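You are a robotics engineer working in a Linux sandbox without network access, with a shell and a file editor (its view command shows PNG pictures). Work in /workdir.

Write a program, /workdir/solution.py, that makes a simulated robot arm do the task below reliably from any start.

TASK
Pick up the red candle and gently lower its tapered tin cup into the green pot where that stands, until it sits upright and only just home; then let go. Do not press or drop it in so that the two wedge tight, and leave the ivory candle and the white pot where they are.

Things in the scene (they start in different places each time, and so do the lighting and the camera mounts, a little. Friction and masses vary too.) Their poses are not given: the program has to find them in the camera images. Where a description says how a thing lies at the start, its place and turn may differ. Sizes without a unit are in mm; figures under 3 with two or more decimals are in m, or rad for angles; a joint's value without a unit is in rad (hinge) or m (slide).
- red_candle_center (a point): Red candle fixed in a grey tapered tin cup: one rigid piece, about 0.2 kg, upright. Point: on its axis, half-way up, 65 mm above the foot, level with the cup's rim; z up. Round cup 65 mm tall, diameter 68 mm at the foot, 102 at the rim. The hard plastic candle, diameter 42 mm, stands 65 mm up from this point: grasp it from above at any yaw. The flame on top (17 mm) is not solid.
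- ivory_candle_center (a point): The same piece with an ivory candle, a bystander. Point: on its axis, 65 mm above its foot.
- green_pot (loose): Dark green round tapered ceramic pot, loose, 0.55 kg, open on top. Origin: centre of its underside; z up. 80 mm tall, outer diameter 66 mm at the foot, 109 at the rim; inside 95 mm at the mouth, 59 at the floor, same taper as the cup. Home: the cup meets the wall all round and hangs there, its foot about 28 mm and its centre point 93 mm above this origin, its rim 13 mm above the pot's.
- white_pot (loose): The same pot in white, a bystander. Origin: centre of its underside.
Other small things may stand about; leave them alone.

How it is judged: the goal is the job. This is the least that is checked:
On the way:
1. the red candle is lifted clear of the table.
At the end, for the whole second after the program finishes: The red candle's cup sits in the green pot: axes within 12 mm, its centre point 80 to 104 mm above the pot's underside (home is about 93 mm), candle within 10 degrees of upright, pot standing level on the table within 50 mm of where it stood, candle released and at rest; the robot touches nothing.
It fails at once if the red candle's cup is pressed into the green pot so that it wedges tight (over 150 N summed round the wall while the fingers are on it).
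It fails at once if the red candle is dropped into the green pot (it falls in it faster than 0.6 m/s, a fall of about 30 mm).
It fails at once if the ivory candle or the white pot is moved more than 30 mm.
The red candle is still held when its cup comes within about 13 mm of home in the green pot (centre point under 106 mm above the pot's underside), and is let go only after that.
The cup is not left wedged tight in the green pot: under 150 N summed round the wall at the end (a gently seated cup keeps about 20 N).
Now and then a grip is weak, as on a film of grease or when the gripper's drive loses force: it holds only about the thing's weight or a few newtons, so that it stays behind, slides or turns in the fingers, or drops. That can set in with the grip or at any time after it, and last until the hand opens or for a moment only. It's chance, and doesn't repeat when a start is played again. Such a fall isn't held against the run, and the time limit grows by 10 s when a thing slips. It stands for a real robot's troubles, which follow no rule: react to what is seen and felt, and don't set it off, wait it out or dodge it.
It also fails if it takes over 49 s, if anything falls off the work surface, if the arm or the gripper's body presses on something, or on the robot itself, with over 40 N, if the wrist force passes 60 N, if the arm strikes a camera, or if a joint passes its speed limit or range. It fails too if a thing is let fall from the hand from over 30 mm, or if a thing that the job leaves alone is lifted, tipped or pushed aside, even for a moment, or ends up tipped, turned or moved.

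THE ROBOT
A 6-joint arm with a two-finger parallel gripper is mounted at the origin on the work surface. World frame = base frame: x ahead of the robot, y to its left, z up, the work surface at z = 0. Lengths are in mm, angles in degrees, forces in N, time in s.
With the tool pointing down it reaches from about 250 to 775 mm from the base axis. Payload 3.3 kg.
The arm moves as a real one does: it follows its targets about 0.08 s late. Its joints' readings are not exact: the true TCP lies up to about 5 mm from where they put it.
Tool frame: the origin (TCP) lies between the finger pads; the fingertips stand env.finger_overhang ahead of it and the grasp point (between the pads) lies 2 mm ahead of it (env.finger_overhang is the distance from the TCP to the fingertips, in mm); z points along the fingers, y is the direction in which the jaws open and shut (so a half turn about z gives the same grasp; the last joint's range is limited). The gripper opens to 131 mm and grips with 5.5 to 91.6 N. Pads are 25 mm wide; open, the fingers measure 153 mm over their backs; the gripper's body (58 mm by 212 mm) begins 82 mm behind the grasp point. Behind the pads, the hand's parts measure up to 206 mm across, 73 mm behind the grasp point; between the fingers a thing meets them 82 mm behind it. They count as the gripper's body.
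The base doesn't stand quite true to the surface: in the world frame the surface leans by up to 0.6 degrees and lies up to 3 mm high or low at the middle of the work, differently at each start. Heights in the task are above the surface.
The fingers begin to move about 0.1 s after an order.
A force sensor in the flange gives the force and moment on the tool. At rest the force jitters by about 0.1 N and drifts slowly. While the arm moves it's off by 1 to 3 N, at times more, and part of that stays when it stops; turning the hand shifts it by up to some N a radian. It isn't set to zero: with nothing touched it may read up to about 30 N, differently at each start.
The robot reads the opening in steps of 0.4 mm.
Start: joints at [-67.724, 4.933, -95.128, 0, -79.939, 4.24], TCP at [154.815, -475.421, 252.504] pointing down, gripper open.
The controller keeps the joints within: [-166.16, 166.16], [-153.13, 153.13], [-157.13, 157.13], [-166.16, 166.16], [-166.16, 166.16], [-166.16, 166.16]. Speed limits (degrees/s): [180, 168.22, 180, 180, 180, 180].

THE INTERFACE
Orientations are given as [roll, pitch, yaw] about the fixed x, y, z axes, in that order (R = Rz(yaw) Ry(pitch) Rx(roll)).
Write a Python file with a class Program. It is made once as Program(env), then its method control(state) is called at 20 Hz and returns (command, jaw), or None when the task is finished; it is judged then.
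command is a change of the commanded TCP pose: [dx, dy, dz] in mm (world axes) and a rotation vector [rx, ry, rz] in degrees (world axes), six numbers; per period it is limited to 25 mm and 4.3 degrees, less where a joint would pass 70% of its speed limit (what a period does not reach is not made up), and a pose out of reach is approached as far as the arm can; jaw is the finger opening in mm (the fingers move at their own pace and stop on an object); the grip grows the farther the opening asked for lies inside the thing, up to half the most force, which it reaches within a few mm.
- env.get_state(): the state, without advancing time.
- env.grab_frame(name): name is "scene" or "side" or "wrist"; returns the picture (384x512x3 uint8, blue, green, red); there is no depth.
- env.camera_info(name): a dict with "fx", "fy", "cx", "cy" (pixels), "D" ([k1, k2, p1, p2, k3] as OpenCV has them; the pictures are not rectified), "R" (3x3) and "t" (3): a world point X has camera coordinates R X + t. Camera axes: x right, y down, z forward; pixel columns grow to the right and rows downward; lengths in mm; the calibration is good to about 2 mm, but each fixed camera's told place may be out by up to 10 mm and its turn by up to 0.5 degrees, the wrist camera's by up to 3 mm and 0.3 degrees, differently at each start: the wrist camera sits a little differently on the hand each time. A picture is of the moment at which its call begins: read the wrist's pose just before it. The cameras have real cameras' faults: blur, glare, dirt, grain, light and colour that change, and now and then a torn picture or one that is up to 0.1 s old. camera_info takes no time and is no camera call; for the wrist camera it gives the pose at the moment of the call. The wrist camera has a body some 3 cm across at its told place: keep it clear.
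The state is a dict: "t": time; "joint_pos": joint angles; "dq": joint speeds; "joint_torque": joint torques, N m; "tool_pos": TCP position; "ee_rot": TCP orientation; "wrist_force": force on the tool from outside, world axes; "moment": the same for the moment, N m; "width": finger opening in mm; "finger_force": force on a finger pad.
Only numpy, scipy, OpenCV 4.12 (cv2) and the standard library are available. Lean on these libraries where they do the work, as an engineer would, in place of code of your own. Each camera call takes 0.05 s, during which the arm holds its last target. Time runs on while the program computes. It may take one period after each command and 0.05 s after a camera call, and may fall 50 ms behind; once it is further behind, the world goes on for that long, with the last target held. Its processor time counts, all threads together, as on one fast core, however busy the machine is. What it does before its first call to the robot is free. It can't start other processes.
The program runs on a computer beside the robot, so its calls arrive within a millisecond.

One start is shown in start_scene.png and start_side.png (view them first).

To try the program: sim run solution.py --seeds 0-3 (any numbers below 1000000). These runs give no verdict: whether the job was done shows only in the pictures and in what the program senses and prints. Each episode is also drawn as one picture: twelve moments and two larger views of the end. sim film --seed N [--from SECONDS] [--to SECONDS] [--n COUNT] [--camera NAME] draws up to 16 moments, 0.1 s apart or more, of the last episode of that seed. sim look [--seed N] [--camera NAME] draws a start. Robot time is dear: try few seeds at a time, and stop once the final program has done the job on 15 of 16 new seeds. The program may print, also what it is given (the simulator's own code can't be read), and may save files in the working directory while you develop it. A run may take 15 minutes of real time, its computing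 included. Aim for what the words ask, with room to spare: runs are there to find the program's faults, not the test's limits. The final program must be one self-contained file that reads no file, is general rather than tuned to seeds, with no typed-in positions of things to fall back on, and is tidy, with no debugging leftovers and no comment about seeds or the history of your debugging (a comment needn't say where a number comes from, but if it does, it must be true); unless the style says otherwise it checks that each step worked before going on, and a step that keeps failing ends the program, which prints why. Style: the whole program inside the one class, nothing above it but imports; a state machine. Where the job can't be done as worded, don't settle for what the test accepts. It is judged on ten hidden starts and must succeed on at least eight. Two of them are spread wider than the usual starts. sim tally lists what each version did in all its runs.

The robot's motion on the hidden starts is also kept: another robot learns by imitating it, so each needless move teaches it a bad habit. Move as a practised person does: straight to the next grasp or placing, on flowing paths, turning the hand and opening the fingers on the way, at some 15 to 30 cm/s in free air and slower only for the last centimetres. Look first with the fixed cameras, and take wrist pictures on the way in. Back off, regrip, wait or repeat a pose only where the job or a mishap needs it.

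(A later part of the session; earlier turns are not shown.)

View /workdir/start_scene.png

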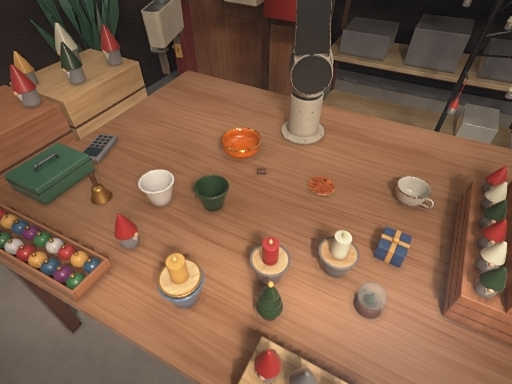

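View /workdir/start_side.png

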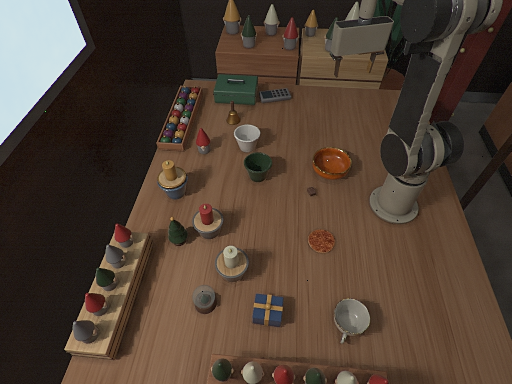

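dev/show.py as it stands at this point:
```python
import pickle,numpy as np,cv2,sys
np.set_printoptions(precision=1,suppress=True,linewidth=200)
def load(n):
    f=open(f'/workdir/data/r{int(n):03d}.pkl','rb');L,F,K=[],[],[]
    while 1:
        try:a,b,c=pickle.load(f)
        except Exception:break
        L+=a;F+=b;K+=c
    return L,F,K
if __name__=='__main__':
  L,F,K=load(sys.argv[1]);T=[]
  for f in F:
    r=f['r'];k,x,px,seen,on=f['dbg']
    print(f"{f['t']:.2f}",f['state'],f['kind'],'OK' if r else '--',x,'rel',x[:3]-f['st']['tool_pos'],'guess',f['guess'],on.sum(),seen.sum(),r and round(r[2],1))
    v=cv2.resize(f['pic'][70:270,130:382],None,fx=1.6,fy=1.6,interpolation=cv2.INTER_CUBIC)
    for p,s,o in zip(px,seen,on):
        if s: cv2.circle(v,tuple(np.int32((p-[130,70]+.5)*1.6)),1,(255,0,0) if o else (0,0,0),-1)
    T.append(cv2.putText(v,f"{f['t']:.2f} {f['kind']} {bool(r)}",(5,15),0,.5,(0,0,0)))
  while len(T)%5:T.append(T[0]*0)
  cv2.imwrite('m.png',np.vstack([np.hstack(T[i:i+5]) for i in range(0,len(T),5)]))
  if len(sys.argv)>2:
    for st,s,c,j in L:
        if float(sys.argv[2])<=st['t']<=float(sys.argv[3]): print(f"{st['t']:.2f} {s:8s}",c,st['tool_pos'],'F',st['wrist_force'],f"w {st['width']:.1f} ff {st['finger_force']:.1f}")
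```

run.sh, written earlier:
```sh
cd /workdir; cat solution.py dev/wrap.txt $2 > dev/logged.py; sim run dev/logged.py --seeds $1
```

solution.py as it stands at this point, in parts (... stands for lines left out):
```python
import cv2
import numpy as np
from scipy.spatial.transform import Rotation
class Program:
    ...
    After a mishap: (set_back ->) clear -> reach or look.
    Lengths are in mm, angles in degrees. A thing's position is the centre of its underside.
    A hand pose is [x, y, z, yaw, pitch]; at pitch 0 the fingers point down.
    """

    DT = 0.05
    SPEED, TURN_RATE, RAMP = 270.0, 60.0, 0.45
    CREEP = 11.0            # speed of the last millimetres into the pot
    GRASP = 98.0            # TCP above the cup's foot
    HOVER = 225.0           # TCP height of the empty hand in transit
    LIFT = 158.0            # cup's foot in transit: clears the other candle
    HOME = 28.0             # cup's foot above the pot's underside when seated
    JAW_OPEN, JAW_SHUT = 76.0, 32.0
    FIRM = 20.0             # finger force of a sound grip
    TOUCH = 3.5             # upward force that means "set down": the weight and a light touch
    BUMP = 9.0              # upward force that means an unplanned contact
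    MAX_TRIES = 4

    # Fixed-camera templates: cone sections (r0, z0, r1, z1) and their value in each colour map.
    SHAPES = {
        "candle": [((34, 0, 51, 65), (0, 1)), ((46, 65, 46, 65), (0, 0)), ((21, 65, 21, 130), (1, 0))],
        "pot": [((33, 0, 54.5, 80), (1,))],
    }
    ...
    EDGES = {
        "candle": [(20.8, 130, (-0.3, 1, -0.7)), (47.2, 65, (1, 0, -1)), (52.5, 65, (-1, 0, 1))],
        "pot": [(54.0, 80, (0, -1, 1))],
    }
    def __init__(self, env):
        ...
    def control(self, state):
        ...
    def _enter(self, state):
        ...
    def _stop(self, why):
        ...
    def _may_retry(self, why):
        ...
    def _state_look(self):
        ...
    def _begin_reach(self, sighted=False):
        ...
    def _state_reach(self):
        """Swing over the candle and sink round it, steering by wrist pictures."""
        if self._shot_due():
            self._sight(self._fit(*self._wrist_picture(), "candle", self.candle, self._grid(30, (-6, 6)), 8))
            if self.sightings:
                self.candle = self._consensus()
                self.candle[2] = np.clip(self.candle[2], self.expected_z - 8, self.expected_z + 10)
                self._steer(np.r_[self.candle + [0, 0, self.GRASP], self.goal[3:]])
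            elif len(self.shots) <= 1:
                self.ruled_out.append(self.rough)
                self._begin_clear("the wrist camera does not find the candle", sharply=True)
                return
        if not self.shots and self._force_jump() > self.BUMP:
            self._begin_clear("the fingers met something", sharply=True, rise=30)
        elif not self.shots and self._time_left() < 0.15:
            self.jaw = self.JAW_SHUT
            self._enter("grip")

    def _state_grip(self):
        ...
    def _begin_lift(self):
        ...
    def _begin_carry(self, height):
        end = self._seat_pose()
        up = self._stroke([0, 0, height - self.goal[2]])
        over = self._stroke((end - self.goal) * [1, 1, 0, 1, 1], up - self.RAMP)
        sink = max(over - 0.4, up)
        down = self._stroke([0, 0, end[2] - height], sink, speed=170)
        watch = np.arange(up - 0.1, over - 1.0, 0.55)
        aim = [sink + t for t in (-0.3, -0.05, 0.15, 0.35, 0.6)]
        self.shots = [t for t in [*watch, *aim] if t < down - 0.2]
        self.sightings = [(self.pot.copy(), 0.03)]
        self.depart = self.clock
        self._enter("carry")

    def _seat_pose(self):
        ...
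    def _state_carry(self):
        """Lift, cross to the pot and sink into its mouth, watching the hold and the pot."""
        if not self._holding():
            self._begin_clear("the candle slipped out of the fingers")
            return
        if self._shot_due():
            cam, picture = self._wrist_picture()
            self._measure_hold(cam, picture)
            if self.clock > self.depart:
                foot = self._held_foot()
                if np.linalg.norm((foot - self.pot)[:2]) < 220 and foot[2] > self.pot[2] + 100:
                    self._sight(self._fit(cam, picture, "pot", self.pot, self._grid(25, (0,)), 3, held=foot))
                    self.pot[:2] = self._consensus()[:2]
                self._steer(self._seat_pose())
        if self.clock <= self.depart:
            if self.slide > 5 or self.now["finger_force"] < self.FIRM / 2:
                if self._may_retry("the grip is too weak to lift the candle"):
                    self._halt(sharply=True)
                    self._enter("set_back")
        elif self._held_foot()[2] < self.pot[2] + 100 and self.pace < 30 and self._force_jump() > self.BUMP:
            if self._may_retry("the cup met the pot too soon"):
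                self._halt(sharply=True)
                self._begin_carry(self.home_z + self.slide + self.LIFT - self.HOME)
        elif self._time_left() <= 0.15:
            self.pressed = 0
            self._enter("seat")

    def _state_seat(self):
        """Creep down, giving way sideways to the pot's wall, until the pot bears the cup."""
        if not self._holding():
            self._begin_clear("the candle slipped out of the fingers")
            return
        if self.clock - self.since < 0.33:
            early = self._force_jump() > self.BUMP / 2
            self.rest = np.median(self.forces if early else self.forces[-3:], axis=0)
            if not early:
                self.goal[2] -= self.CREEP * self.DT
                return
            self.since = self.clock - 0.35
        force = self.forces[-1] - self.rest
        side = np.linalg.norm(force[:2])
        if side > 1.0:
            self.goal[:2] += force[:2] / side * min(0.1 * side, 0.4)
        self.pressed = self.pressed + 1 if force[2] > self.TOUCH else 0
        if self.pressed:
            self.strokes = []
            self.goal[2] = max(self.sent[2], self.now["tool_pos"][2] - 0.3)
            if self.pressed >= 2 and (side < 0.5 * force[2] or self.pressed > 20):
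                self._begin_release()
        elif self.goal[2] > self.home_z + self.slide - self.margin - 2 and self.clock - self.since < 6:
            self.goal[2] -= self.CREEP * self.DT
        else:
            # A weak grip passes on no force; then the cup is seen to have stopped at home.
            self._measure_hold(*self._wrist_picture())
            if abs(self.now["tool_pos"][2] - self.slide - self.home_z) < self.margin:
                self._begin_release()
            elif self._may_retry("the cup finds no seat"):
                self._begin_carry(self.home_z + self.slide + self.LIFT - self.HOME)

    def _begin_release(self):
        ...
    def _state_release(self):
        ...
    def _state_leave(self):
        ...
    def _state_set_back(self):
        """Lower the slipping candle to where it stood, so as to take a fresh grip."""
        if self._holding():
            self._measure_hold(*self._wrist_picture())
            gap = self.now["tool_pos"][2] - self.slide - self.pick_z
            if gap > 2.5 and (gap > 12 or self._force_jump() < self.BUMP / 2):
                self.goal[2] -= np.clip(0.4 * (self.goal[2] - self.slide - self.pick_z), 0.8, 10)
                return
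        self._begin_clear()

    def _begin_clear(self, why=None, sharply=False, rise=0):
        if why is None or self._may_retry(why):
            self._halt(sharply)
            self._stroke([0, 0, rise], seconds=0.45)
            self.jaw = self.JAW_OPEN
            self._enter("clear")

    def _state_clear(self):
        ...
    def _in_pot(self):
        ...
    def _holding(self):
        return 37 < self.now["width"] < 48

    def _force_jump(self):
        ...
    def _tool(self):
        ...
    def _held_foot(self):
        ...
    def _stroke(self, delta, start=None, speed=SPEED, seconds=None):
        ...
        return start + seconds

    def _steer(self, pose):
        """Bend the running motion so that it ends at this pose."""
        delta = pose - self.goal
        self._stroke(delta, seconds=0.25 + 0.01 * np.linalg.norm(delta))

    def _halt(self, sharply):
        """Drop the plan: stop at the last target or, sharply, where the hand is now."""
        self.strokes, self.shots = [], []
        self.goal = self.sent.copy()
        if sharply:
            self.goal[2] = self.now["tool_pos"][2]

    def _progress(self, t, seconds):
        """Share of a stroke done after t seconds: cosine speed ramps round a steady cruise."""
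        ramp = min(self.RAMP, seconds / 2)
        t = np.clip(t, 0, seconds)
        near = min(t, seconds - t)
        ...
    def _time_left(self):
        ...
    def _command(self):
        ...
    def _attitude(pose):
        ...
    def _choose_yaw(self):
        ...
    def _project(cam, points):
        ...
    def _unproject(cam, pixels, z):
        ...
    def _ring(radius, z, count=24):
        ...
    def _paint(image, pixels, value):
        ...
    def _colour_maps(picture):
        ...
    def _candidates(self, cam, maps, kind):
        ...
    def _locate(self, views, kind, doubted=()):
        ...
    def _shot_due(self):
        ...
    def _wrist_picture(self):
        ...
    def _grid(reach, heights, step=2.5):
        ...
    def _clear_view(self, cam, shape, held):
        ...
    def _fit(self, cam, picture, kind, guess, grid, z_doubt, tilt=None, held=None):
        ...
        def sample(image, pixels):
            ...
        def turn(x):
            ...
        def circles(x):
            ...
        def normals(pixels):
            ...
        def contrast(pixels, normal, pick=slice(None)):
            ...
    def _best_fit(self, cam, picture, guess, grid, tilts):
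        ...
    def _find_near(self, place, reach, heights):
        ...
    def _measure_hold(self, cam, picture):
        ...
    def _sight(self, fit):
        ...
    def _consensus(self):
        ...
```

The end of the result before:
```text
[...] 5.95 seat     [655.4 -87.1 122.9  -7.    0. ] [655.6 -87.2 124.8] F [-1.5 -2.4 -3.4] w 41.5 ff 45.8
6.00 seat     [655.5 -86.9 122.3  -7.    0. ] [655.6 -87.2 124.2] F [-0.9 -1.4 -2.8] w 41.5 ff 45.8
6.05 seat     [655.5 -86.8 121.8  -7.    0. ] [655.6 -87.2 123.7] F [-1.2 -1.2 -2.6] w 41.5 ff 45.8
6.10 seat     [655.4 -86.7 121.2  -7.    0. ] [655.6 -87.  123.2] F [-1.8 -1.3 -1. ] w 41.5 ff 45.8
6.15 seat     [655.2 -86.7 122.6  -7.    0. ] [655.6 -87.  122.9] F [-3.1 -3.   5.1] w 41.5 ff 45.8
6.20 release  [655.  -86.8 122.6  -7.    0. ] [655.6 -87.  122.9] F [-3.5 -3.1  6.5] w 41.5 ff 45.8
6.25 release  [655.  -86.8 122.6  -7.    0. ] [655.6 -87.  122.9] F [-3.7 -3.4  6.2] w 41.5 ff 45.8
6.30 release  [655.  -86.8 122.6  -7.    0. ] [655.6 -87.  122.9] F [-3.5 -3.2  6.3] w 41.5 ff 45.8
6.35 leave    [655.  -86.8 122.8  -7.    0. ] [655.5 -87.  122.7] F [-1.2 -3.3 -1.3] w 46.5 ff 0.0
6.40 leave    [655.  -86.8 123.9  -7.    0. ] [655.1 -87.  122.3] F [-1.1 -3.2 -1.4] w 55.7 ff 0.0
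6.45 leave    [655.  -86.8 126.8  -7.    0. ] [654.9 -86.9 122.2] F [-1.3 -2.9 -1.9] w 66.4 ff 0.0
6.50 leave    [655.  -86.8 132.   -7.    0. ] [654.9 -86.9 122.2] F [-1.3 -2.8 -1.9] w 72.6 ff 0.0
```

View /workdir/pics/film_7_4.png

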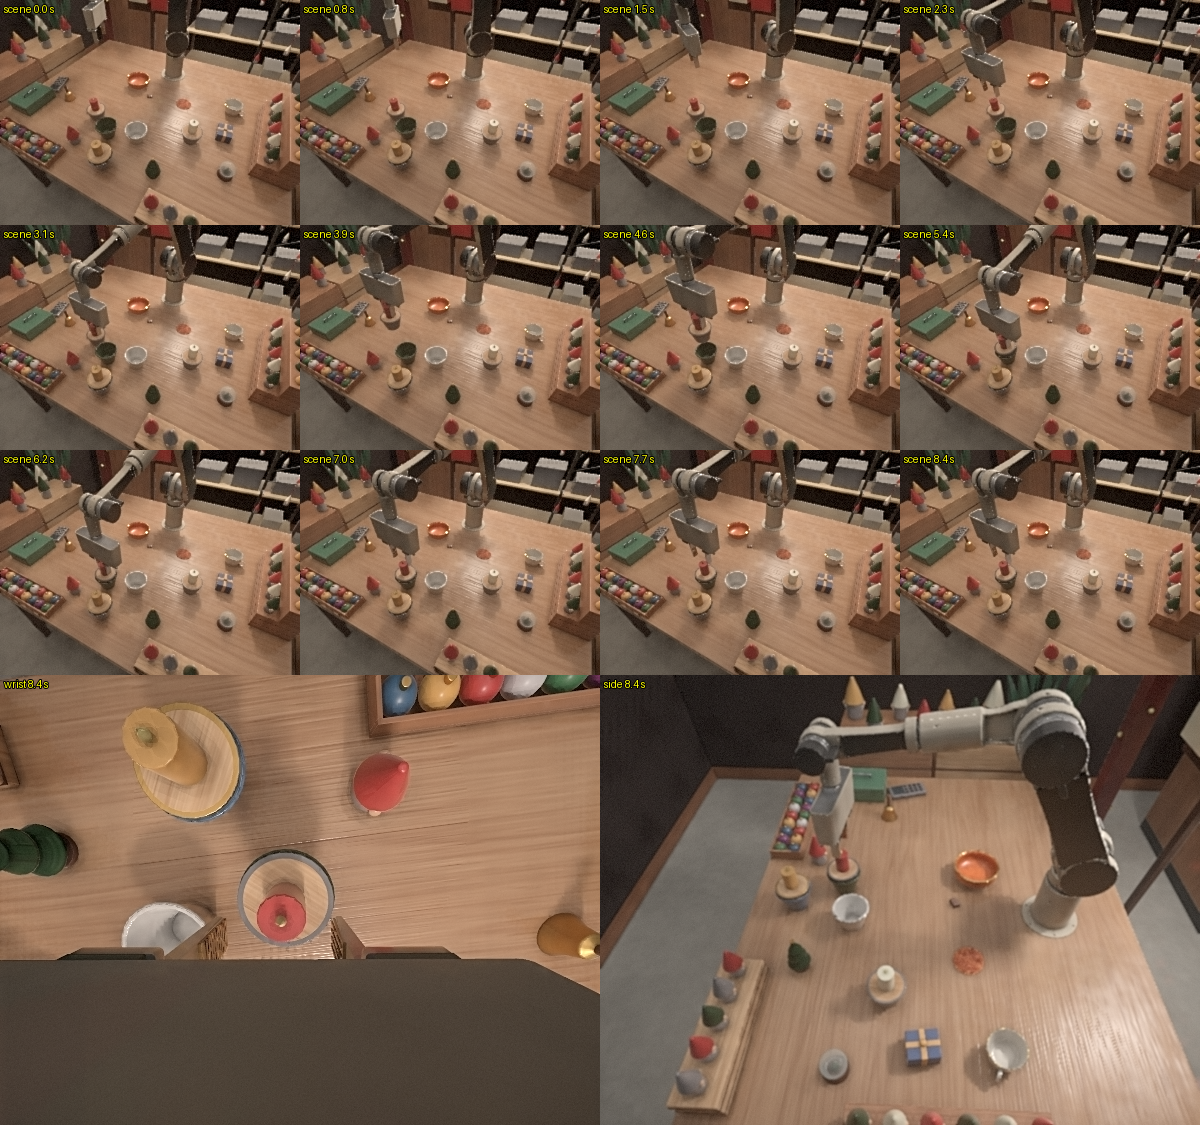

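```bash
cd /workdir; sed -i 's/(self.pot.copy(), 0.03)/(self.pot.copy(), 0.012)/' solution.py; bash dev/run.sh 6-13 | grep -v drawn
```

```text
seed 6: ran (8.71 s, 0.06 s of it while the program computed)
  peaks (forces smoothed over 0.04 s; joint_speed as a share of its limit): {'wrist_N': 5.98, 'joint_speed': 0.23}
  printed:
    /workdir/data/r008.pkl
    [0.00 look] [0.00 reach] [3.21 grip] [3.51 carry] [5.71 seat] [6.46 release] [6.61 leave] Seated: foot 26 mm above the surface, 0.4 degrees from upright.
    [7.36 done] 
seed 7: ran (10.25 s)
  peaks (forces smoothed over 0.04 s; joint_speed as a share of its limit): {'wrist_N': 11.87, 'joint_speed': 0.27}
  printed:
    /workdir/data/r005.pkl
    [0.00 look] [0.00 reach] [3.75 grip] [4.05 carry] [7.00 seat] [8.00 release] [8.15 leave] Seated: foot 27 mm above the surface, 0.4 degrees from upright.
    [8.90 done] 
seed 8: ran (11.35 s)
  peaks (forces smoothed over 0.04 s; joint_speed as a share of its limit): {'wrist_N': 52.97, 'joint_speed': 0.26}
  printed:
    /workdir/data/r006.pkl
    [0.00 look] [0.00 reach] [3.25 grip] [3.55 carry] 4.0 s: the grip is too weak to lift the candle
    [3.95 set_back] [4.05 clear] [4.55 reach] [5.00 grip] [5.30 carry] [8.05 seat] [9.10 release] [9.25 leave] Seated: foot 27 mm above the surface, 0.4 degrees from upright.
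    [10.00 done] 
seed 9: ran (8.75 s)
  peaks (forces smoothed over 0.04 s; joint_speed as a share of its limit): {'wrist_N': 9.35, 'joint_speed': 0.22}
  printed:
    /workdir/data/r007.pkl
    [0.00 look] [0.00 reach] [2.70 grip] [3.00 carry] [5.55 seat] [6.50 release] [6.65 leave] Seated: foot 28 mm above the surface, 0.6 degrees from upright.
    [7.40 done] 
seed 10: ran (9.4 s)
  peaks (forces smoothed over 0.04 s; joint_speed as a share of its limit): {'wrist_N': 6.15, 'joint_speed': 0.23}
  printed:
    /workdir/data/r009.pkl
    [0.00 look] [0.00 reach] [2.60 grip] [2.90 carry] [6.35 seat] [7.15 release] [7.30 leave] Seated: foot 29 mm above the surface, 0.7 degrees from upright.
    [8.05 done] 
seed 11: ran (9.15 s)
  peaks (forces smoothed over 0.04 s; joint_speed as a share of its limit): {'wrist_N': 7.93, 'joint_speed': 0.23}
  printed:
    /workdir/data/r010.pkl
    [0.00 look] [0.00 reach] [3.15 grip] [3.45 carry] [6.05 seat] [6.90 release] [7.05 leave] Seated: foot 27 mm above the surface, 0.3 degrees from upright.
    [7.80 done] 
seed 12: ran (9.45 s)
  peaks (forces smoothed over 0.04 s; joint_speed as a share of its limit): {'wrist_N': 9.49, 'joint_speed': 0.31}
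  printed:
    /workdir/data/r011.pkl
    [0.00 look] [0.00 reach] [3.80 grip] [4.10 carry] [6.35 seat] [7.20 release] [7.35 leave] Seated: foot 27 mm above the surface, 0.4 degrees from upright.
    [8.10 done] 
seed 13: ran (10.05 s)
  peaks (forces smoothed over 0.04 s; joint_speed as a share of its limit): {'wrist_N': 11.34, 'joint_speed': 0.26}
  printed:
    /workdir/data/r012.pkl
    [0.00 look] [0.00 reach] [2.85 grip] [3.15 carry] [6.85 seat] [7.80 release] [7.95 leave] Seated: foot 32 mm above the surface, 0.3 degrees from upright.
    [8.70 done] 
8 run
```

```bash
cd /workdir; python3 dev/show.py 6 3.4 5.5 | cut -c1-150; python3 - <<'E'
import sys;sys.path.insert(0,'dev');from show import *
for n in (5,12):
  L,F,K=load(n)
  for st,s,c,j in L:
    if s=='seat' and st['t']>L[-1][0]['t']-1.35 or s=='release': print(f"{st['t']:.2f} {s:8s}",c,st['tool_pos'],'F',st['wrist_force'])
E
```

View /workdir/m.png

```text
2.25 reach candle OK [423.   78.1   1.7   0.   -0. ] rel [  49.4  104.8 -228.8] guess [422.5  67.    0. ] 24 32 9.4
2.50 reach candle OK [423.7  79.6  -3.2   0.3   0.4] rel [  19.9   43.4 -227.2] guess [423.   78.1   1.7] 106 167 1.8
2.70 reach candle OK [423.3  78.8  -2.9   0.    0.5] rel [   1.5    4.4 -202.1] guess [423.5  79.1  -0.8] 179 179 1.0
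2.90 reach candle OK [423.6  79.   -2.1   0.3   0.4] rel [  -1.    -0.7 -160.9] guess [423.3  78.9  -2.9] 168 171 0.8
3.60 carry candle OK [424.4  79.4  -0.5   1.   -0. ] rel [  0.6  -0.1 -97.4] guess [424.   79.6  -1.1] 79 79 0.7
3.95 carry candle OK [420.   78.1  -1.    0.7   0.4] rel [   0.1   -0.3 -122.1] guess [418.8  78.1  23.1] 82 82 0.8
4.05 set_back candle OK [422.2  78.6  -0.6  -0.1   2.2] rel [  -1.    -0.7 -146.9] guess [423.1  79.3  48.3] 107 117 0.9
4.55 clear candle OK [425.2  79.8  -1.6   0.6   0.4] rel [   1.6    1.1 -128.1] guess [423.5  79.   -2.5] 113 116 0.8
5.35 carry candle OK [424.7  79.7  -0.5   1.1  -0.3] rel [  0.5   0.6 -95.6] guess [423.9  79.   -2.9] 79 79 0.7
5.65 carry candle OK [422.9  79.2  18.1   1.   -0.2] rel [  0.4   0.5 -95.5] guess [421.9  78.4  15.6] 79 79 0.7
6.25 carry candle OK [434.7  60.6 156.6   1.3  -1. ] rel [  0.8   0.7 -95.7] guess [434.6  60.1 154.4] 80 80 0.7
6.75 carry candle OK [479.4 -63.2 161.1   1.2  -0.9] rel [  0.7   0.7 -95.8] guess [479.4 -63.8 158.9] 80 80 0.7
6.75 carry pot OK [ 526.5 -199.8   -4.     0.1    0. ] rel [  47.8 -135.9 -260.9] guess [ 528.9 -197.    -1.6] 46 60 2.4
7.00 carry candle OK [ 502.5 -126.9  160.7    0.9   -0.8] rel [  0.8   0.7 -96.4] guess [ 502.5 -127.6  159.2] 71 79 0.8
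7.00 carry pot OK [ 525.8 -198.    -1.6    0.    -0. ] rel [  24.   -70.4 -258.8] guess [ 527.6 -198.5   -1.6] 39 45 2.2
7.20 carry candle OK [ 519.3 -174.3  160.4    1.1   -0.9] rel [  0.9   0.7 -95.6] guess [ 519. -175.  158.] 66 78 0.9
7.20 carry pot OK [ 526.1 -199.    -0.6   -0.    -0. ] rel [   7.6  -24.  -256.6] guess [ 527.  -198.3   -1.6] 29 29 2.1
7.40 carry candle OK [ 527.5 -196.9  146.6    0.9   -0.7] rel [  0.8   0.6 -96.1] guess [ 527.  -197.5  144.7] 69 80 0.9
7.40 carry pot OK [ 526.4 -200.6   -1.6    0.    -0. ] rel [  -0.2   -3.1 -244.3] guess [ 526.5 -198.6   -1.6] 17 17 2.6
7.65 carry candle OK [ 527.5 -198.3  106.7    1.2   -0.7] rel [  0.8   0.7 -95.4] guess [ 527. -199.  104.] 66 79 0.9
7.65 carry pot OK [ 527.1 -200.8   -1.6   -0.    -0. ] rel [   0.4   -1.8 -203.6] guess [ 526.5 -199.8   -1.6] 15 15 2.7
10.00 leave candle OK [ 526.4 -200.4   24.9    0.3    0.3] rel [  -0.3    0.4 -177.4] guess [ 527.2 -200.6   27.6] 155 175 1.1
3.40 grip     [423.5  79.   95.5 -72.    0. ] [423.5  79.4  96.9] F [-0.1  0.2  4.8] w 71.0 ff 0.0
3.45 grip     [423.5  79.   95.5 -72.    0. ] [423.6  79.5  96.9] F [-0.1  0.4  4.9] w 61.4 ff 0.0
3.50 grip     [423.5  79.   95.5 -72.    0. ] [423.7  79.5  96.9] F [-0.4  0.1  4.7] w 50.7 ff 0.0
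3.55 carry    [423.5  79.   96.  -72.    0. ] [423.8  79.5  96.9] F [2.2 0.7 1.5] w 41.5 ff 45.9
3.60 carry    [423.5  79.   99.  -72.    0. ] [423.8  79.5  96.9] F [-0.2  0.4  4.6] w 41.5 ff 45.8
3.70 carry    [423.5  79.  103.5 -72.    0. ] [423.8  79.5  96.8] F [-0.3  0.2  4.7] w 41.5 ff 45.8
3.75 carry    [423.5  79.  110.2 -72.    0. ] [423.6  79.4  96.9] F [2.1 0.6 3.6] w 41.9 ff 14.6
3.80 carry    [423.5  79.  119.3 -72.    0. ] [421.7  78.9  98.1] F [0.8 0.5 1.2] w 41.9 ff 11.3
3.85 carry    [423.5  79.  130.3 -72.    0. ] [419.8  78.4 102.6] F [ 0.6 -0.6  0.6] w 41.9 ff 11.0
3.90 carry    [423.5  79.  149.5 -72.    0. ] [419.6  78.3 110.4] F [ 0.9 -0.3  1.3] w 41.9 ff 10.9
3.95 set_back [423.5  79.  125.5 -72.    0. ] [419.9  78.4 121.1] F [1.6 0.3 0.1] w 41.9 ff 10.9
4.05 clear    [423.5  79.  125.5 -72.    0. ] [423.2  79.3 146.3] F [-1.1  1.1 15.2] w 39.6 ff 0.4
4.15 clear    [423.5  79.  125.5 -72.    0. ] [432.   81.1 137.9] F [2.7 0.9 8.5] w 42.2 ff 5.0
4.20 clear    [423.5  79.  125.5 -72.    0. ] [426.6  79.6 130.6] F [-2.1  0.1  1.8] w 41.9 ff 8.8
4.25 clear    [423.5  79.  125.5 -72.    0. ] [423.8  78.7 127.3] F [-1.1 -0.1  2.9] w 46.8 ff 0.0
4.30 clear    [423.5  79.  125.5 -72.    0. ] [423.3  78.5 126.6] F [-0.1  0.5  4.4] w 56.1 ff 0.0
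4.35 clear    [423.5  79.  125.5 -72.    0. ] [423.3  78.5 126.6] F [0.2 0.7 4.9] w 66.8 ff 0.0
4.40 clear    [423.5  79.  125.5 -72.    0. ] [423.2  78.5 126.5] F [0.5 0.5 4.9] w 73.0 ff 0.0
4.45 clear    [423.5  79.  125.5 -72.    0. ] [423.3  78.6 126.5] F [0.5 0.5 4.9] w 74.9 ff 0.0
4.50 clear    [423.5  79.  125.5 -72.    0. ] [423.5  78.7 126.5] F [0.5 0.3 4.8] w 75.6 ff 0.0
4.55 reach    [423.5  79.  125.  -72.    0. ] [423.6  78.7 126.5] F [0.1 0.5 4.8] w 76.0 ff 0.0
4.65 reach    [423.6  79.  123.2 -72.    0. ] [423.7  78.7 126.5] F [-0.   0.4  4.9] w 76.0 ff 0.0
4.70 reach    [423.8  79.1 119.8 -72.    0. ] [424.   78.8 126.4] F [-0.2  0.7  5.1] w 76.0 ff 0.0
4.75 reach    [424.1  79.3 115.1 -72.    0. ] [424.7  79.  125.6] F [0.2 0.7 5.5] w 76.0 ff 0.0
4.80 reach    [424.4  79.4 109.6 -72.    0. ] [425.4  79.2 123.3] F [0.2 0.7 5.6] w 76.0 ff 0.0
4.85 reach    [424.8  79.6 104.4 -72.    0. ] [425.7  79.3 119.2] F [0.6 0.7 6.6] w 76.0 ff 0.0
4.90 reach    [425.   79.7 100.2 -72.    0. ] [425.7  79.3 113.5] F [0.4 0.7 5.6] w 76.0 ff 0.0
4.95 reach    [425.1  79.8  97.7 -72.    0. ] [425.3  79.2 107.4] F [-0.4  1.1  4.3] w 76.0 ff 0.0
5.00 grip     [425.2  79.8  96.6 -72.    0. ] [424.6  79.1 101.7] F [-0.5  0.2  3.6] w 76.0 ff 0.0
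5.05 grip     [425.2  79.8  96.4 -72.    0. ] [424.1  79.   97.6] F [-0.6  0.3  3.8] w 76.0 ff 0.0
5.10 grip     [425.2  79.8  96.4 -72.    0. ] [423.9  79.   95.5] F [-0.3  0.3  3.8] w 76.0 ff 0.0
5.15 grip     [425.2  79.8  96.4 -72.    0. ] [424.1  79.   95.1] F [0.3 0.  4.9] w 71.0 ff 0.0
5.20 grip     [425.2  79.8  96.4 -72.    0. ] [424.2  79.   95.1] F [0.4 0.4 5.2] w 61.4 ff 0.0
5.25 grip     [425.2  79.8  96.4 -72.    0. ] [424.2  79.1  95.1] F [0.1 0.3 5.1] w 50.7 ff 0.0
5.30 carry    [425.2  79.8  96.9 -72.    0. ] [424.2  79.1  95.1] F [0.6 0.3 4.8] w 41.5 ff 45.9
5.35 carry    [425.2  79.8  99.9 -72.    0. ] [424.3  79.1  95.1] F [0.1 0.1 5.1] w 41.5 ff 45.8
5.45 carry    [425.2  79.8 104.4 -72.    0. ] [424.3  79.1  95.3] F [0.  0.2 1.8] w 41.5 ff 45.8
5.50 carry    [425.2  79.8 111.1 -72.    0. ] [424.4  79.1  96.2] F [1.  0.4 0.5] w 41.5 ff 45.8
7.60 seat     [395.  236.2 127.6  78.    0. ] [395.6 235.7 129.5] F [-6.5 -5.  -0. ]
7.65 seat     [395.  236.4 127.   78.    0. ] [395.5 235.7 128.9] F [-6.1 -5.4 -0.5]
7.70 seat     [395.  236.4 126.5  78.    0. ] [395.3 235.8 128.3] F [-5.9 -5.8 -0.4]
7.75 seat     [395.  236.4 125.9  78.    0. ] [395.2 236.  127.7] F [-5.5 -6.  -1. ]
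7.80 seat     [394.9 236.5 125.4  78.    0. ] [395.1 236.1 127.1] F [-5.9 -5.7 -0.2]
7.85 seat     [394.8 236.6 124.8  78.    0. ] [395.  236.1 126.6] F [-6.7 -5.4  0.1]
7.90 seat     [394.6 236.7 124.3  78.    0. ] [394.9 236.1 126. ] F [-7.4 -5.8  1.9]
7.95 seat     [394.4 236.4 125.4  78.    0. ] [394.9 236.2 125.7] F [-7.7 -8.6 10.5]
8.00 release  [394.1 236.1 125.4  78.    0. ] [394.9 236.3 125.7] F [-7.5 -9.9 11.9]
8.05 release  [394.1 236.1 125.4  78.    0. ] [394.9 236.3 125.7] F [-7.8 -9.5 11.7]
8.10 release  [394.1 236.1 125.4  78.    0. ] [394.8 236.2 125.7] F [-6.9 -9.2 13. ]
7.40 seat     [392.6 280.2 125.6  38.    0. ] [392.7 280.  127.6] F [3.7 7.7 1.8]
7.45 seat     [392.6 280.2 125.   38.    0. ] [392.7 280.  126.9] F [3.5 7.6 1.6]
7.50 seat     [392.6 280.2 124.5  38.    0. ] [392.7 280.  126.3] F [3.8 7.8 1.8]
7.55 seat     [392.6 280.2 123.9  38.    0. ] [392.6 280.  125.7] F [3.2 7.5 2.2]
7.60 seat     [392.5 280.1 123.4  38.    0. ] [392.5 279.9 125.1] F [2.6 7.2 2.4]
7.65 seat     [392.3 280.2 122.8  38.    0. ] [392.4 279.9 124.6] F [2.1 8.3 3. ]
7.70 seat     [392.1 280.2 122.3  38.    0. ] [392.4 280.  124.1] F [2.2 7.8 4.6]
7.75 seat     [391.9 280.  123.5  38.    0. ] [392.4 280.  123.8] F [ 1.9  5.5 13. ]
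7.80 release  [391.7 279.7 123.5  38.    0. ] [392.4 280.1 123.8] F [ 1.8  4.6 14.8]
7.85 release  [391.7 279.7 123.5  38.    0. ] [392.4 280.  123.8] F [ 1.5  5.1 14.5]
7.90 release  [391.7 279.7 123.5  38.    0. ] [392.4 280.  123.8] F [ 1.8  5.3 15.2]
```

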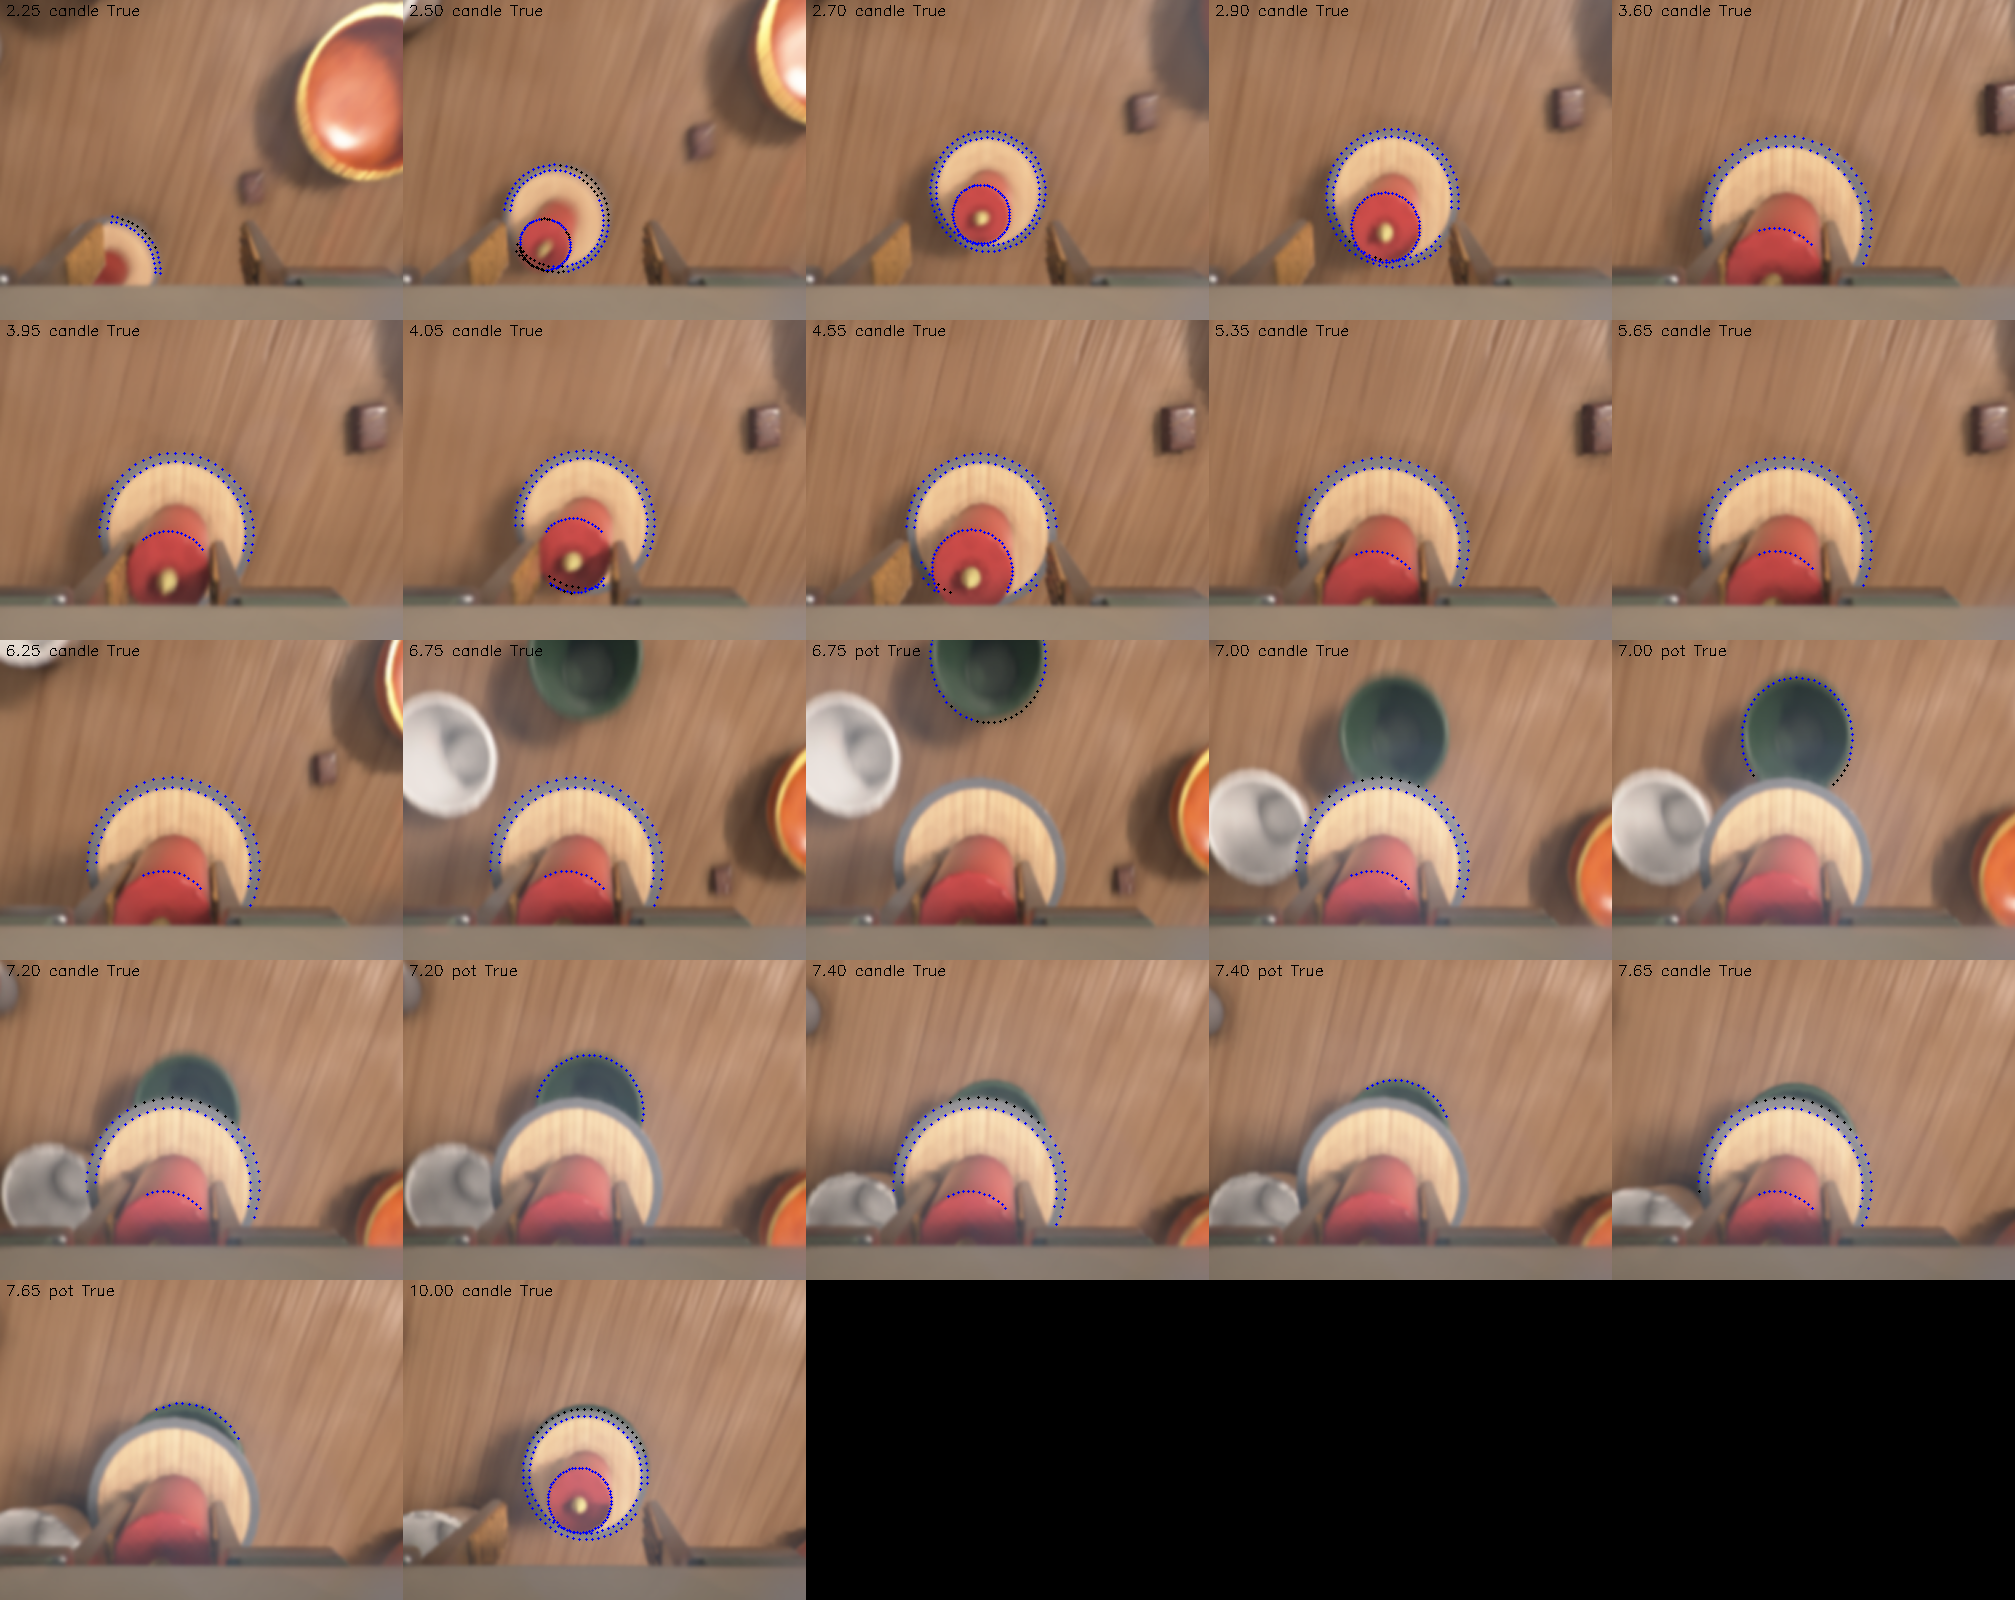

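```bash
cd /workdir; python3 - <<'E'
s=open('solution.py').read()
def R(a,b):
    global s
    assert a in s,a
    s=s.replace(a,b)
R('''    def _halt(self, sharply):
        """Drop the plan: stop at the last target or, sharply, where the hand is now."""
        self.strokes, self.shots = [], []
        self.goal = self.sent.copy()
        if sharply:
            self.goal[2] = self.now["tool_pos"][2]
''','''    def _halt(self):
        """Drop the plan and stop at the last target, but no lower than the hand is now."""
        self.strokes, self.shots = [], []
        self.goal = self.sent.copy()
        self.goal[2] = max(self.sent[2], self.now["tool_pos"][2])
''')
R('self._halt(sharply=True)','self._halt()');R(', sharply=True','');R(', sharply=False','');R('self._halt(sharply)','self._halt()')
R('FIRM = 20.0 ','FIRM = 30.0 ')
R('self.slide > 5 or self.now["finger_force"] < self.FIRM / 2','self.slide > 5 or weak')
R('''            return
        if self._shot_due():
            cam, picture = self._wrist_picture()
            self._measure_hold''','''            return
        weak = self.now["finger_force"] < self.FIRM
        if weak and not (self.shots and self.shots[0] < self.clock + 0.15):
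            self.shots.insert(0, self.clock + 0.1)
        if self._shot_due():
            cam, picture = self._wrist_picture()
            self._measure_hold''')
R('37 < self.now["width"] < 48','40 < self.now["width"] < 48')
R('''            if gap > 2.5 and (gap > 12 or self._force_jump() < self.BUMP / 2):
                self.goal[2] -= np.clip(0.4 * (self.goal[2] - self.slide - self.pick_z), 0.8, 10)
                return
''','''            if gap > 2.5 and (gap > 12 or self._force_jump() < self.BUMP / 2):
                if self.now["tool_pos"][2] > self.sent[2] - 3:      # no longer rising
                    self.goal[2] -= np.clip(0.3 * (self.goal[2] - self.slide - self.pick_z), 0.8, 6)
                return
''')
R('CREEP = 11.0            # speed of the last millimetres into the pot','CREEP = 12.0            # speed of the last centimetre into the pot; halved for the last millimetres')
R('''self.clock - self.since < 6:
            self.goal[2] -= self.CREEP * self.DT
''','''self.clock - self.since < 6:
            near = self.goal[2] < self.home_z + self.slide + 2 or np.linalg.norm(force) > 1.2
            self.goal[2] -= self.CREEP * self.DT * (0.5 if near else 1.0)
''')
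open('solution.py','w').write(s)
E
bash dev/run.sh 14-21 | grep -v drawn
```

```text
seed 14: ran (10.4 s)
  peaks (forces smoothed over 0.04 s; joint_speed as a share of its limit): {'wrist_N': 5.03, 'joint_speed': 0.26}
  printed:
    /workdir/data/r013.pkl
    [0.00 look] [0.00 reach] [3.60 grip] [3.90 carry] [6.75 seat] [8.15 release] [8.30 leave] Seated: foot 26 mm above the surface, 0.3 degrees from upright.
    [9.05 done] 
seed 15: ran (9.55 s)
  peaks (forces smoothed over 0.04 s; joint_speed as a share of its limit): {'wrist_N': 5.28, 'joint_speed': 0.21}
  printed:
    /workdir/data/r016.pkl
    [0.00 look] [0.00 reach] [3.30 grip] [3.60 carry] [6.60 seat] [7.30 release] [7.45 leave] Seated: foot 32 mm above the surface, 0.5 degrees from upright.
    [8.20 done] 
seed 16: ran (9.7 s)
  peaks (forces smoothed over 0.04 s; joint_speed as a share of its limit): {'wrist_N': 5.58, 'joint_speed': 0.22}
  printed:
    /workdir/data/r014.pkl
    [0.00 look] [0.00 reach] [3.85 grip] [4.15 carry] [6.55 seat] [7.45 release] [7.60 leave] Seated: foot 28 mm above the surface, 0.2 degrees from upright.
    [8.35 done] 
seed 17: ran (11.95 s)
  peaks (forces smoothed over 0.04 s; joint_speed as a share of its limit): {'wrist_N': 5.86, 'joint_speed': 0.27}
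  printed:
    /workdir/data/r015.pkl
    [0.00 look] [0.00 reach] [4.25 grip] [4.55 carry] [8.00 seat] [9.70 release] [9.85 leave] Seated: foot 23 mm above the surface, 0.7 degrees from upright.
    [10.60 done] 
seed 18: ran (7.85 s)
  peaks (forces smoothed over 0.04 s; joint_speed as a share of its limit): {'wrist_N': 7.51, 'joint_speed': 0.24}
  printed:
    /workdir/data/r017.pkl
    [0.00 look] [0.00 reach] [2.45 grip] [2.75 carry] [5.05 seat] [5.60 release] [5.75 leave] Seated: foot 29 mm above the surface, 0.4 degrees from upright.
    [6.50 done] 
seed 19: ran (9.0 s)
  peaks (forces smoothed over 0.04 s; joint_speed as a share of its limit): {'wrist_N': 5.37, 'joint_speed': 0.27}
  printed:
    /workdir/data/r018.pkl
    [0.00 look] [0.00 reach] [2.85 grip] [3.15 carry] [5.75 seat] [6.75 release] [6.90 leave] Seated: foot 27 mm above the surface, 0.2 degrees from upright.
    [7.65 done] 
seed 20: ran (10.1 s)
  peaks (forces smoothed over 0.04 s; joint_speed as a share of its limit): {'wrist_N': 5.6, 'joint_speed': 0.24}
  printed:
    /workdir/data/r019.pkl
    [0.00 look] [0.00 reach] [3.55 grip] [3.85 carry] [7.00 seat] [7.85 release] [8.00 leave] Seated: foot 29 mm above the surface, 0.5 degrees from upright.
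    [8.75 done] 
seed 21: ran (10.2 s)
  peaks (forces smoothed over 0.04 s; joint_speed as a share of its limit): {'wrist_N': 6.0, 'joint_speed': 0.23}
  printed:
    /workdir/data/r020.pkl
    [0.00 look] [0.00 reach] [3.60 grip] [3.90 carry] [7.30 seat] [7.95 release] [8.10 leave] Seated: foot 32 mm above the surface, 0.4 degrees from upright.
    [8.85 done] 
8 run
```

```bash
cd /workdir; cat > dev/stats.py <<'E'
import sys,os;sys.path[:0]=['dev','.'];from show import *
from solution import Program
P=Program.__new__(Program)
for n in range(int(sys.argv[1]),len([f for f in os.listdir('data') if f[0]=='r'])):
  L,F,K=load(n);V=[(k[2],P._colour_maps(k[3])) for k in K[:2]];o=f'{n:2d}'
  for kind in ('candle','pot'):
    a,b=(P._candidates(c,m[kind],kind) for c,m in V)
    O=sorted([((x+y)/2-max(np.linalg.norm(p-q)-35,0)/150,(p+q)/2,np.linalg.norm(p-q)) for x,p in a for y,q in b]+[(x-.2,p,0) for x,p in a+b],key=lambda z:-z[0])
    sec=next((z for z in O if np.linalg.norm(z[1]-O[0][1])>60),(0,))
    ok=[f for f in F if f['kind']==kind and f['r'] and (kind=='pot' or f['state']=='reach')]
    o+=f" | {kind} {O[0][0]:.2f}/{sec[0]:.2f} gap {O[0][2]:4.1f} err {np.linalg.norm((ok[-1]['r'][0]-O[0][1])[:2]):4.1f}"
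  o+=' | '+''.join((f['kind'][0] if f['r'] else '-') for f in F)
  o+=f" minshare {min(f['r'][3] for f in F if f['r'] and f['kind']=='candle' and f['state']!='reach'):.2f}" if n else ''
  g=[l for l in L if l[1]=='grip'][-1][0]['tool_pos'][2];r=[l for l in L if l[1]=='release'];S=[l for l in L if l[1]=='seat']
  if r:o+=f" rise {r[-1][0]['tool_pos'][2]-g:.1f} press {max(l[0]['wrist_force'][2] for l in r)-S[min(6,len(S)-1)][0]['wrist_force'][2]:.1f} j6 {max(abs(l[0]['joint_pos'][5]) for l in L):.0f} rmin {min(np.hypot(*l[0]['tool_pos'][:2]) for l in L):.0f}"
  print(o)
E
python3 dev/stats.py 0
cat > dev/inj.txt <<'E'

Logged = Program
class Program(Logged):
    fired = None
    def control(s, st):
        st = dict(st); age = s.clock - s.since; t = st['t']
        if MODE == 'fakeweak' and s.state == 'carry' and s.fired is None and age > .42:
            s.fired = t; st['finger_force'] = 10
        r = super().control(st)
        if r is None: return r
        cmd, jaw = r
        if s.fired is None and s.state == 'carry':
            if MODE in ('drop', 'slide') and age > 1.5: s.fired = t
            if MODE == 'inpot' and s._time_left() < .45: s.fired = t
        if s.fired is not None:
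            if MODE in ('drop', 'inpot') and t - s.fired < .09: jaw = 50
            if MODE == 'slide' and t - s.fired < .04: jaw = 42.5
        return cmd, jaw
    def _seat_pose(s):
        p = super()._seat_pose()
        if MODE == 'off': p[:2] += [4, -4]
        if MODE == 'rim' and not s.tries: p[:2] += [14, -14]
        return p
E
for m in fakeweak:3 drop:9 slide:9 inpot:18 off:18 rim:18; do (cat dev/inj.txt; echo "MODE='${m%:*}'") > dev/x.txt; echo "== $m"; bash dev/run.sh ${m#*:} dev/x.txt; done
```

```text
 0 | candle 0.91/0.46 gap 11.4 err  7.6 | pot 0.90/0.46 gap 10.1 err  6.6 | -ccccccpcpcpc-c rise 28.3 press 10.0 j6 54 rmin 490
 1 | candle 0.82/0.50 gap  8.3 err  5.1 | pot 0.89/0.53 gap  4.6 err  0.9 | cccccccpcpcpcpcpc minshare 0.90 rise 27.1 press 12.3 j6 138 rmin 404
 2 | candle 0.91/0.62 gap 12.9 err 11.1 | pot 0.94/0.54 gap  6.8 err 22.8 | cccccccpcpcpcpcpc minshare 0.85 rise 26.1 press 7.9 j6 67 rmin 460
 3 | candle 0.89/0.65 gap 11.7 err  3.5 | pot 0.94/0.55 gap 18.5 err  6.6 | cccccccpcpcpcpcpc minshare 0.89 rise 26.8 press 8.3 j6 56 rmin 452
 4 | candle 0.76/0.52 gap 11.7 err  4.8 | pot 0.80/0.67 gap 22.0 err  8.3 | cccccccpcpcpcpcpc minshare 0.88 rise 27.1 press 9.8 j6 10 rmin 486
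 5 | candle 0.81/0.59 gap 18.7 err  0.4 | pot 0.95/0.62 gap  8.5 err  7.6 | ccccccccpcpcpc-c-c minshare 0.89 rise 26.9 press 13.8 j6 71 rmin 443
 6 | candle 0.76/0.48 gap 12.8 err 12.1 | pot 0.85/0.46 gap 16.4 err  8.2 | ccccccccccccpcpcpcpcpc minshare 0.84 rise 27.8 press 10.7 j6 87 rmin 350
 7 | candle 0.86/0.62 gap 15.0 err 14.6 | pot 0.93/0.49 gap 13.7 err 16.8 | cccccccpcpcpc-c-c minshare 0.85 rise 26.4 press 10.8 j6 37 rmin 473
 8 | candle 0.82/0.60 gap  2.6 err  6.4 | pot 0.85/0.69 gap  4.6 err  5.7 | cccccccpcpcpcpcpc minshare 0.88 rise 27.2 press 7.7 j6 71 rmin 438
 9 | candle 0.90/0.62 gap  8.9 err  6.5 | pot 0.92/0.58 gap  5.4 err  9.7 | cccccccccpcpcpcpcpc minshare 0.85 rise 36.1 press 8.0 j6 28 rmin 436
10 | candle 0.83/0.64 gap 12.7 err 11.3 | pot 0.90/0.56 gap 12.5 err  5.0 | ccccccccpcpcpcpcpc minshare 0.90 rise 27.5 press 9.5 j6 21 rmin 415
11 | candle 0.76/0.59 gap  8.6 err  4.7 | pot 0.89/0.66 gap  4.8 err  3.0 | cccccccpcpcpcpc-c minshare 0.81 rise 26.6 press 9.8 j6 79 rmin 450
12 | candle 0.93/0.59 gap  9.9 err  5.6 | pot 0.92/0.55 gap  3.9 err  6.3 | ccccccccccpcpcpc-c-c minshare 0.88 rise 29.2 press 13.6 j6 59 rmin 453
13 | candle 0.76/0.55 gap 22.1 err  3.8 | pot 0.92/0.53 gap  9.5 err  6.1 | ccccccccpcpcpcpc-c minshare 0.81 rise 25.3 press 5.8 j6 66 rmin 459
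14 | candle 0.76/0.56 gap 23.7 err  9.6 | pot 0.85/0.56 gap 33.3 err 10.0 | -ccccccpcpcpcpcpc minshare 0.85 rise 28.2 press 7.0 j6 91 rmin 397
15 | candle 0.83/0.41 gap 10.5 err  5.4 | pot 0.92/0.54 gap 18.6 err  7.1 | cccccccccpcpcpcpc-c minshare 0.85 rise 23.9 press 7.3 j6 111 rmin 322
16 | candle 0.66/0.60 gap 10.9 err  5.3 | pot 0.85/0.58 gap  8.2 err  6.4 | ccccccccpcpcpc-cpc minshare 0.91 rise 30.5 press 4.7 j6 28 rmin 465
17 | candle 0.85/0.59 gap  1.5 err  6.2 | pot 0.89/0.63 gap 10.7 err 11.3 | cccccccpcpcpcpc-c minshare 0.85 rise 29.4 press 8.5 j6 28 rmin 446
18 | candle 0.83/0.58 gap 21.8 err  6.5 | pot 0.87/0.66 gap 18.6 err  6.1 | ccccccccpcpcpc-c-c minshare 0.86 rise 27.7 press 5.5 j6 60 rmin 495
19 | candle 0.77/0.40 gap 15.3 err  9.0 | pot 0.81/0.54 gap 22.0 err 12.9 | cccccccccpcpcpcpcpc minshare 0.89 rise 30.1 press 5.8 j6 94 rmin 353
20 | candle 0.79/0.45 gap  8.0 err  6.2 | pot 0.90/0.51 gap 16.3 err  5.5 | cccccccccpcpcpc-c-c minshare 0.88 rise 31.2 press 7.4 j6 80 rmin 433
== fakeweak:3
seed 3: ran (11.45 s)
  peaks (forces smoothed over 0.04 s; joint_speed as a share of its limit): {'wrist_N': 5.3, 'joint_speed': 0.22}
  printed:
    /workdir/data/r021.pkl
    [0.00 look] [0.00 reach] [2.60 grip] [2.90 carry] 3.3 s: the grip is too weak to lift the candle
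    [3.30 set_back] [4.80 clear] [5.30 reach] [5.40 grip] [5.70 carry] [8.10 seat] [9.20 release] [9.35 leave] Seated: foot 26 mm above the surface, 0.8 degrees from upright.
    [10.10 done] 
seed 3 drawn, picture: /workdir/pics/film_24_3.png
1 run
== drop:9
seed 9: ran (10.05 s)
  peaks (forces smoothed over 0.04 s; joint_speed as a share of its limit): {'wrist_N': 6.98, 'joint_speed': 0.38}
  printed:
    /workdir/data/r022.pkl
    [0.00 look] [0.00 reach] [2.70 grip] [3.00 carry] 4.8 s: the candle slipped out of the fingers
    [4.80 clear] [5.30 reach] [6.35 grip] [6.65 carry] [7.50 seat] [7.80 release] [7.95 leave] Seated: foot 27 mm above the surface, 0.4 degrees from upright.
    [8.70 done] 
seed 9 drawn, picture: /workdir/pics/film_25_9.png
1 run
== slide:9
seed 9: ran (10.05 s)
  peaks (forces smoothed over 0.04 s; joint_speed as a share of its limit): {'wrist_N': 16.17, 'joint_speed': 0.22}
  printed:
    /workdir/data/r023.pkl
    [0.00 look] [0.00 reach] [2.70 grip] [3.00 carry] 3.2 s: the grip is too weak to lift the candle
    [3.20 set_back] [3.25 clear] [3.75 reach] [3.90 grip] [4.20 carry] [6.75 seat] [7.80 release] [7.95 leave] Seated: foot 26 mm above the surface, 0.6 degrees from upright.
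    [8.70 done] 
seed 9 drawn, picture: /workdir/pics/film_26_9.png
1 run
== inpot:18
seed 18: ran (9.85 s)
  peaks (forces smoothed over 0.04 s; joint_speed as a share of its limit): {'wrist_N': 5.32, 'joint_speed': 0.24}
  printed:
    /workdir/data/r024.pkl
    [0.00 look] [0.00 reach] [2.45 grip] [2.75 carry] 4.9 s: the candle slipped out of the fingers
    [4.90 clear] [5.40 reach] [5.80 grip] [6.10 carry] [6.80 seat] [7.60 release] [7.75 leave] Seated: foot 29 mm above the surface, 0.7 degrees from upright.
    [8.50 done] 
seed 18 drawn, picture: /workdir/pics/film_27_18.png
1 run
== off:18
seed 18: ran (7.85 s)
  peaks (forces smoothed over 0.04 s; joint_speed as a share of its limit): {'wrist_N': 7.22, 'joint_speed': 0.25}
  printed:
    /workdir/data/r025.pkl
    [0.00 look] [0.00 reach] [2.45 grip] [2.75 carry] [5.05 seat] [5.60 release] [5.75 leave] Seated: foot 29 mm above the surface, 0.4 degrees from upright.
    [6.50 done] 
seed 18 drawn, picture: /workdir/pics/film_28_18.png
1 run
== rim:18
seed 18: ran (9.3 s)
  peaks (forces smoothed over 0.04 s; joint_speed as a share of its limit): {'wrist_N': 15.0, 'joint_speed': 0.27}
  printed:
    /workdir/data/r026.pkl
    [0.00 look] [0.00 reach] [2.45 grip] [2.75 carry] 4.8 s: the cup met the pot too soon
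    [4.80 carry] [6.60 seat] [7.05 release] [7.20 leave] Seated: foot 29 mm above the surface, 0.5 degrees from upright.
    [7.95 done] 
seed 18 drawn, picture: /workdir/pics/film_29_18.png
1 run
```

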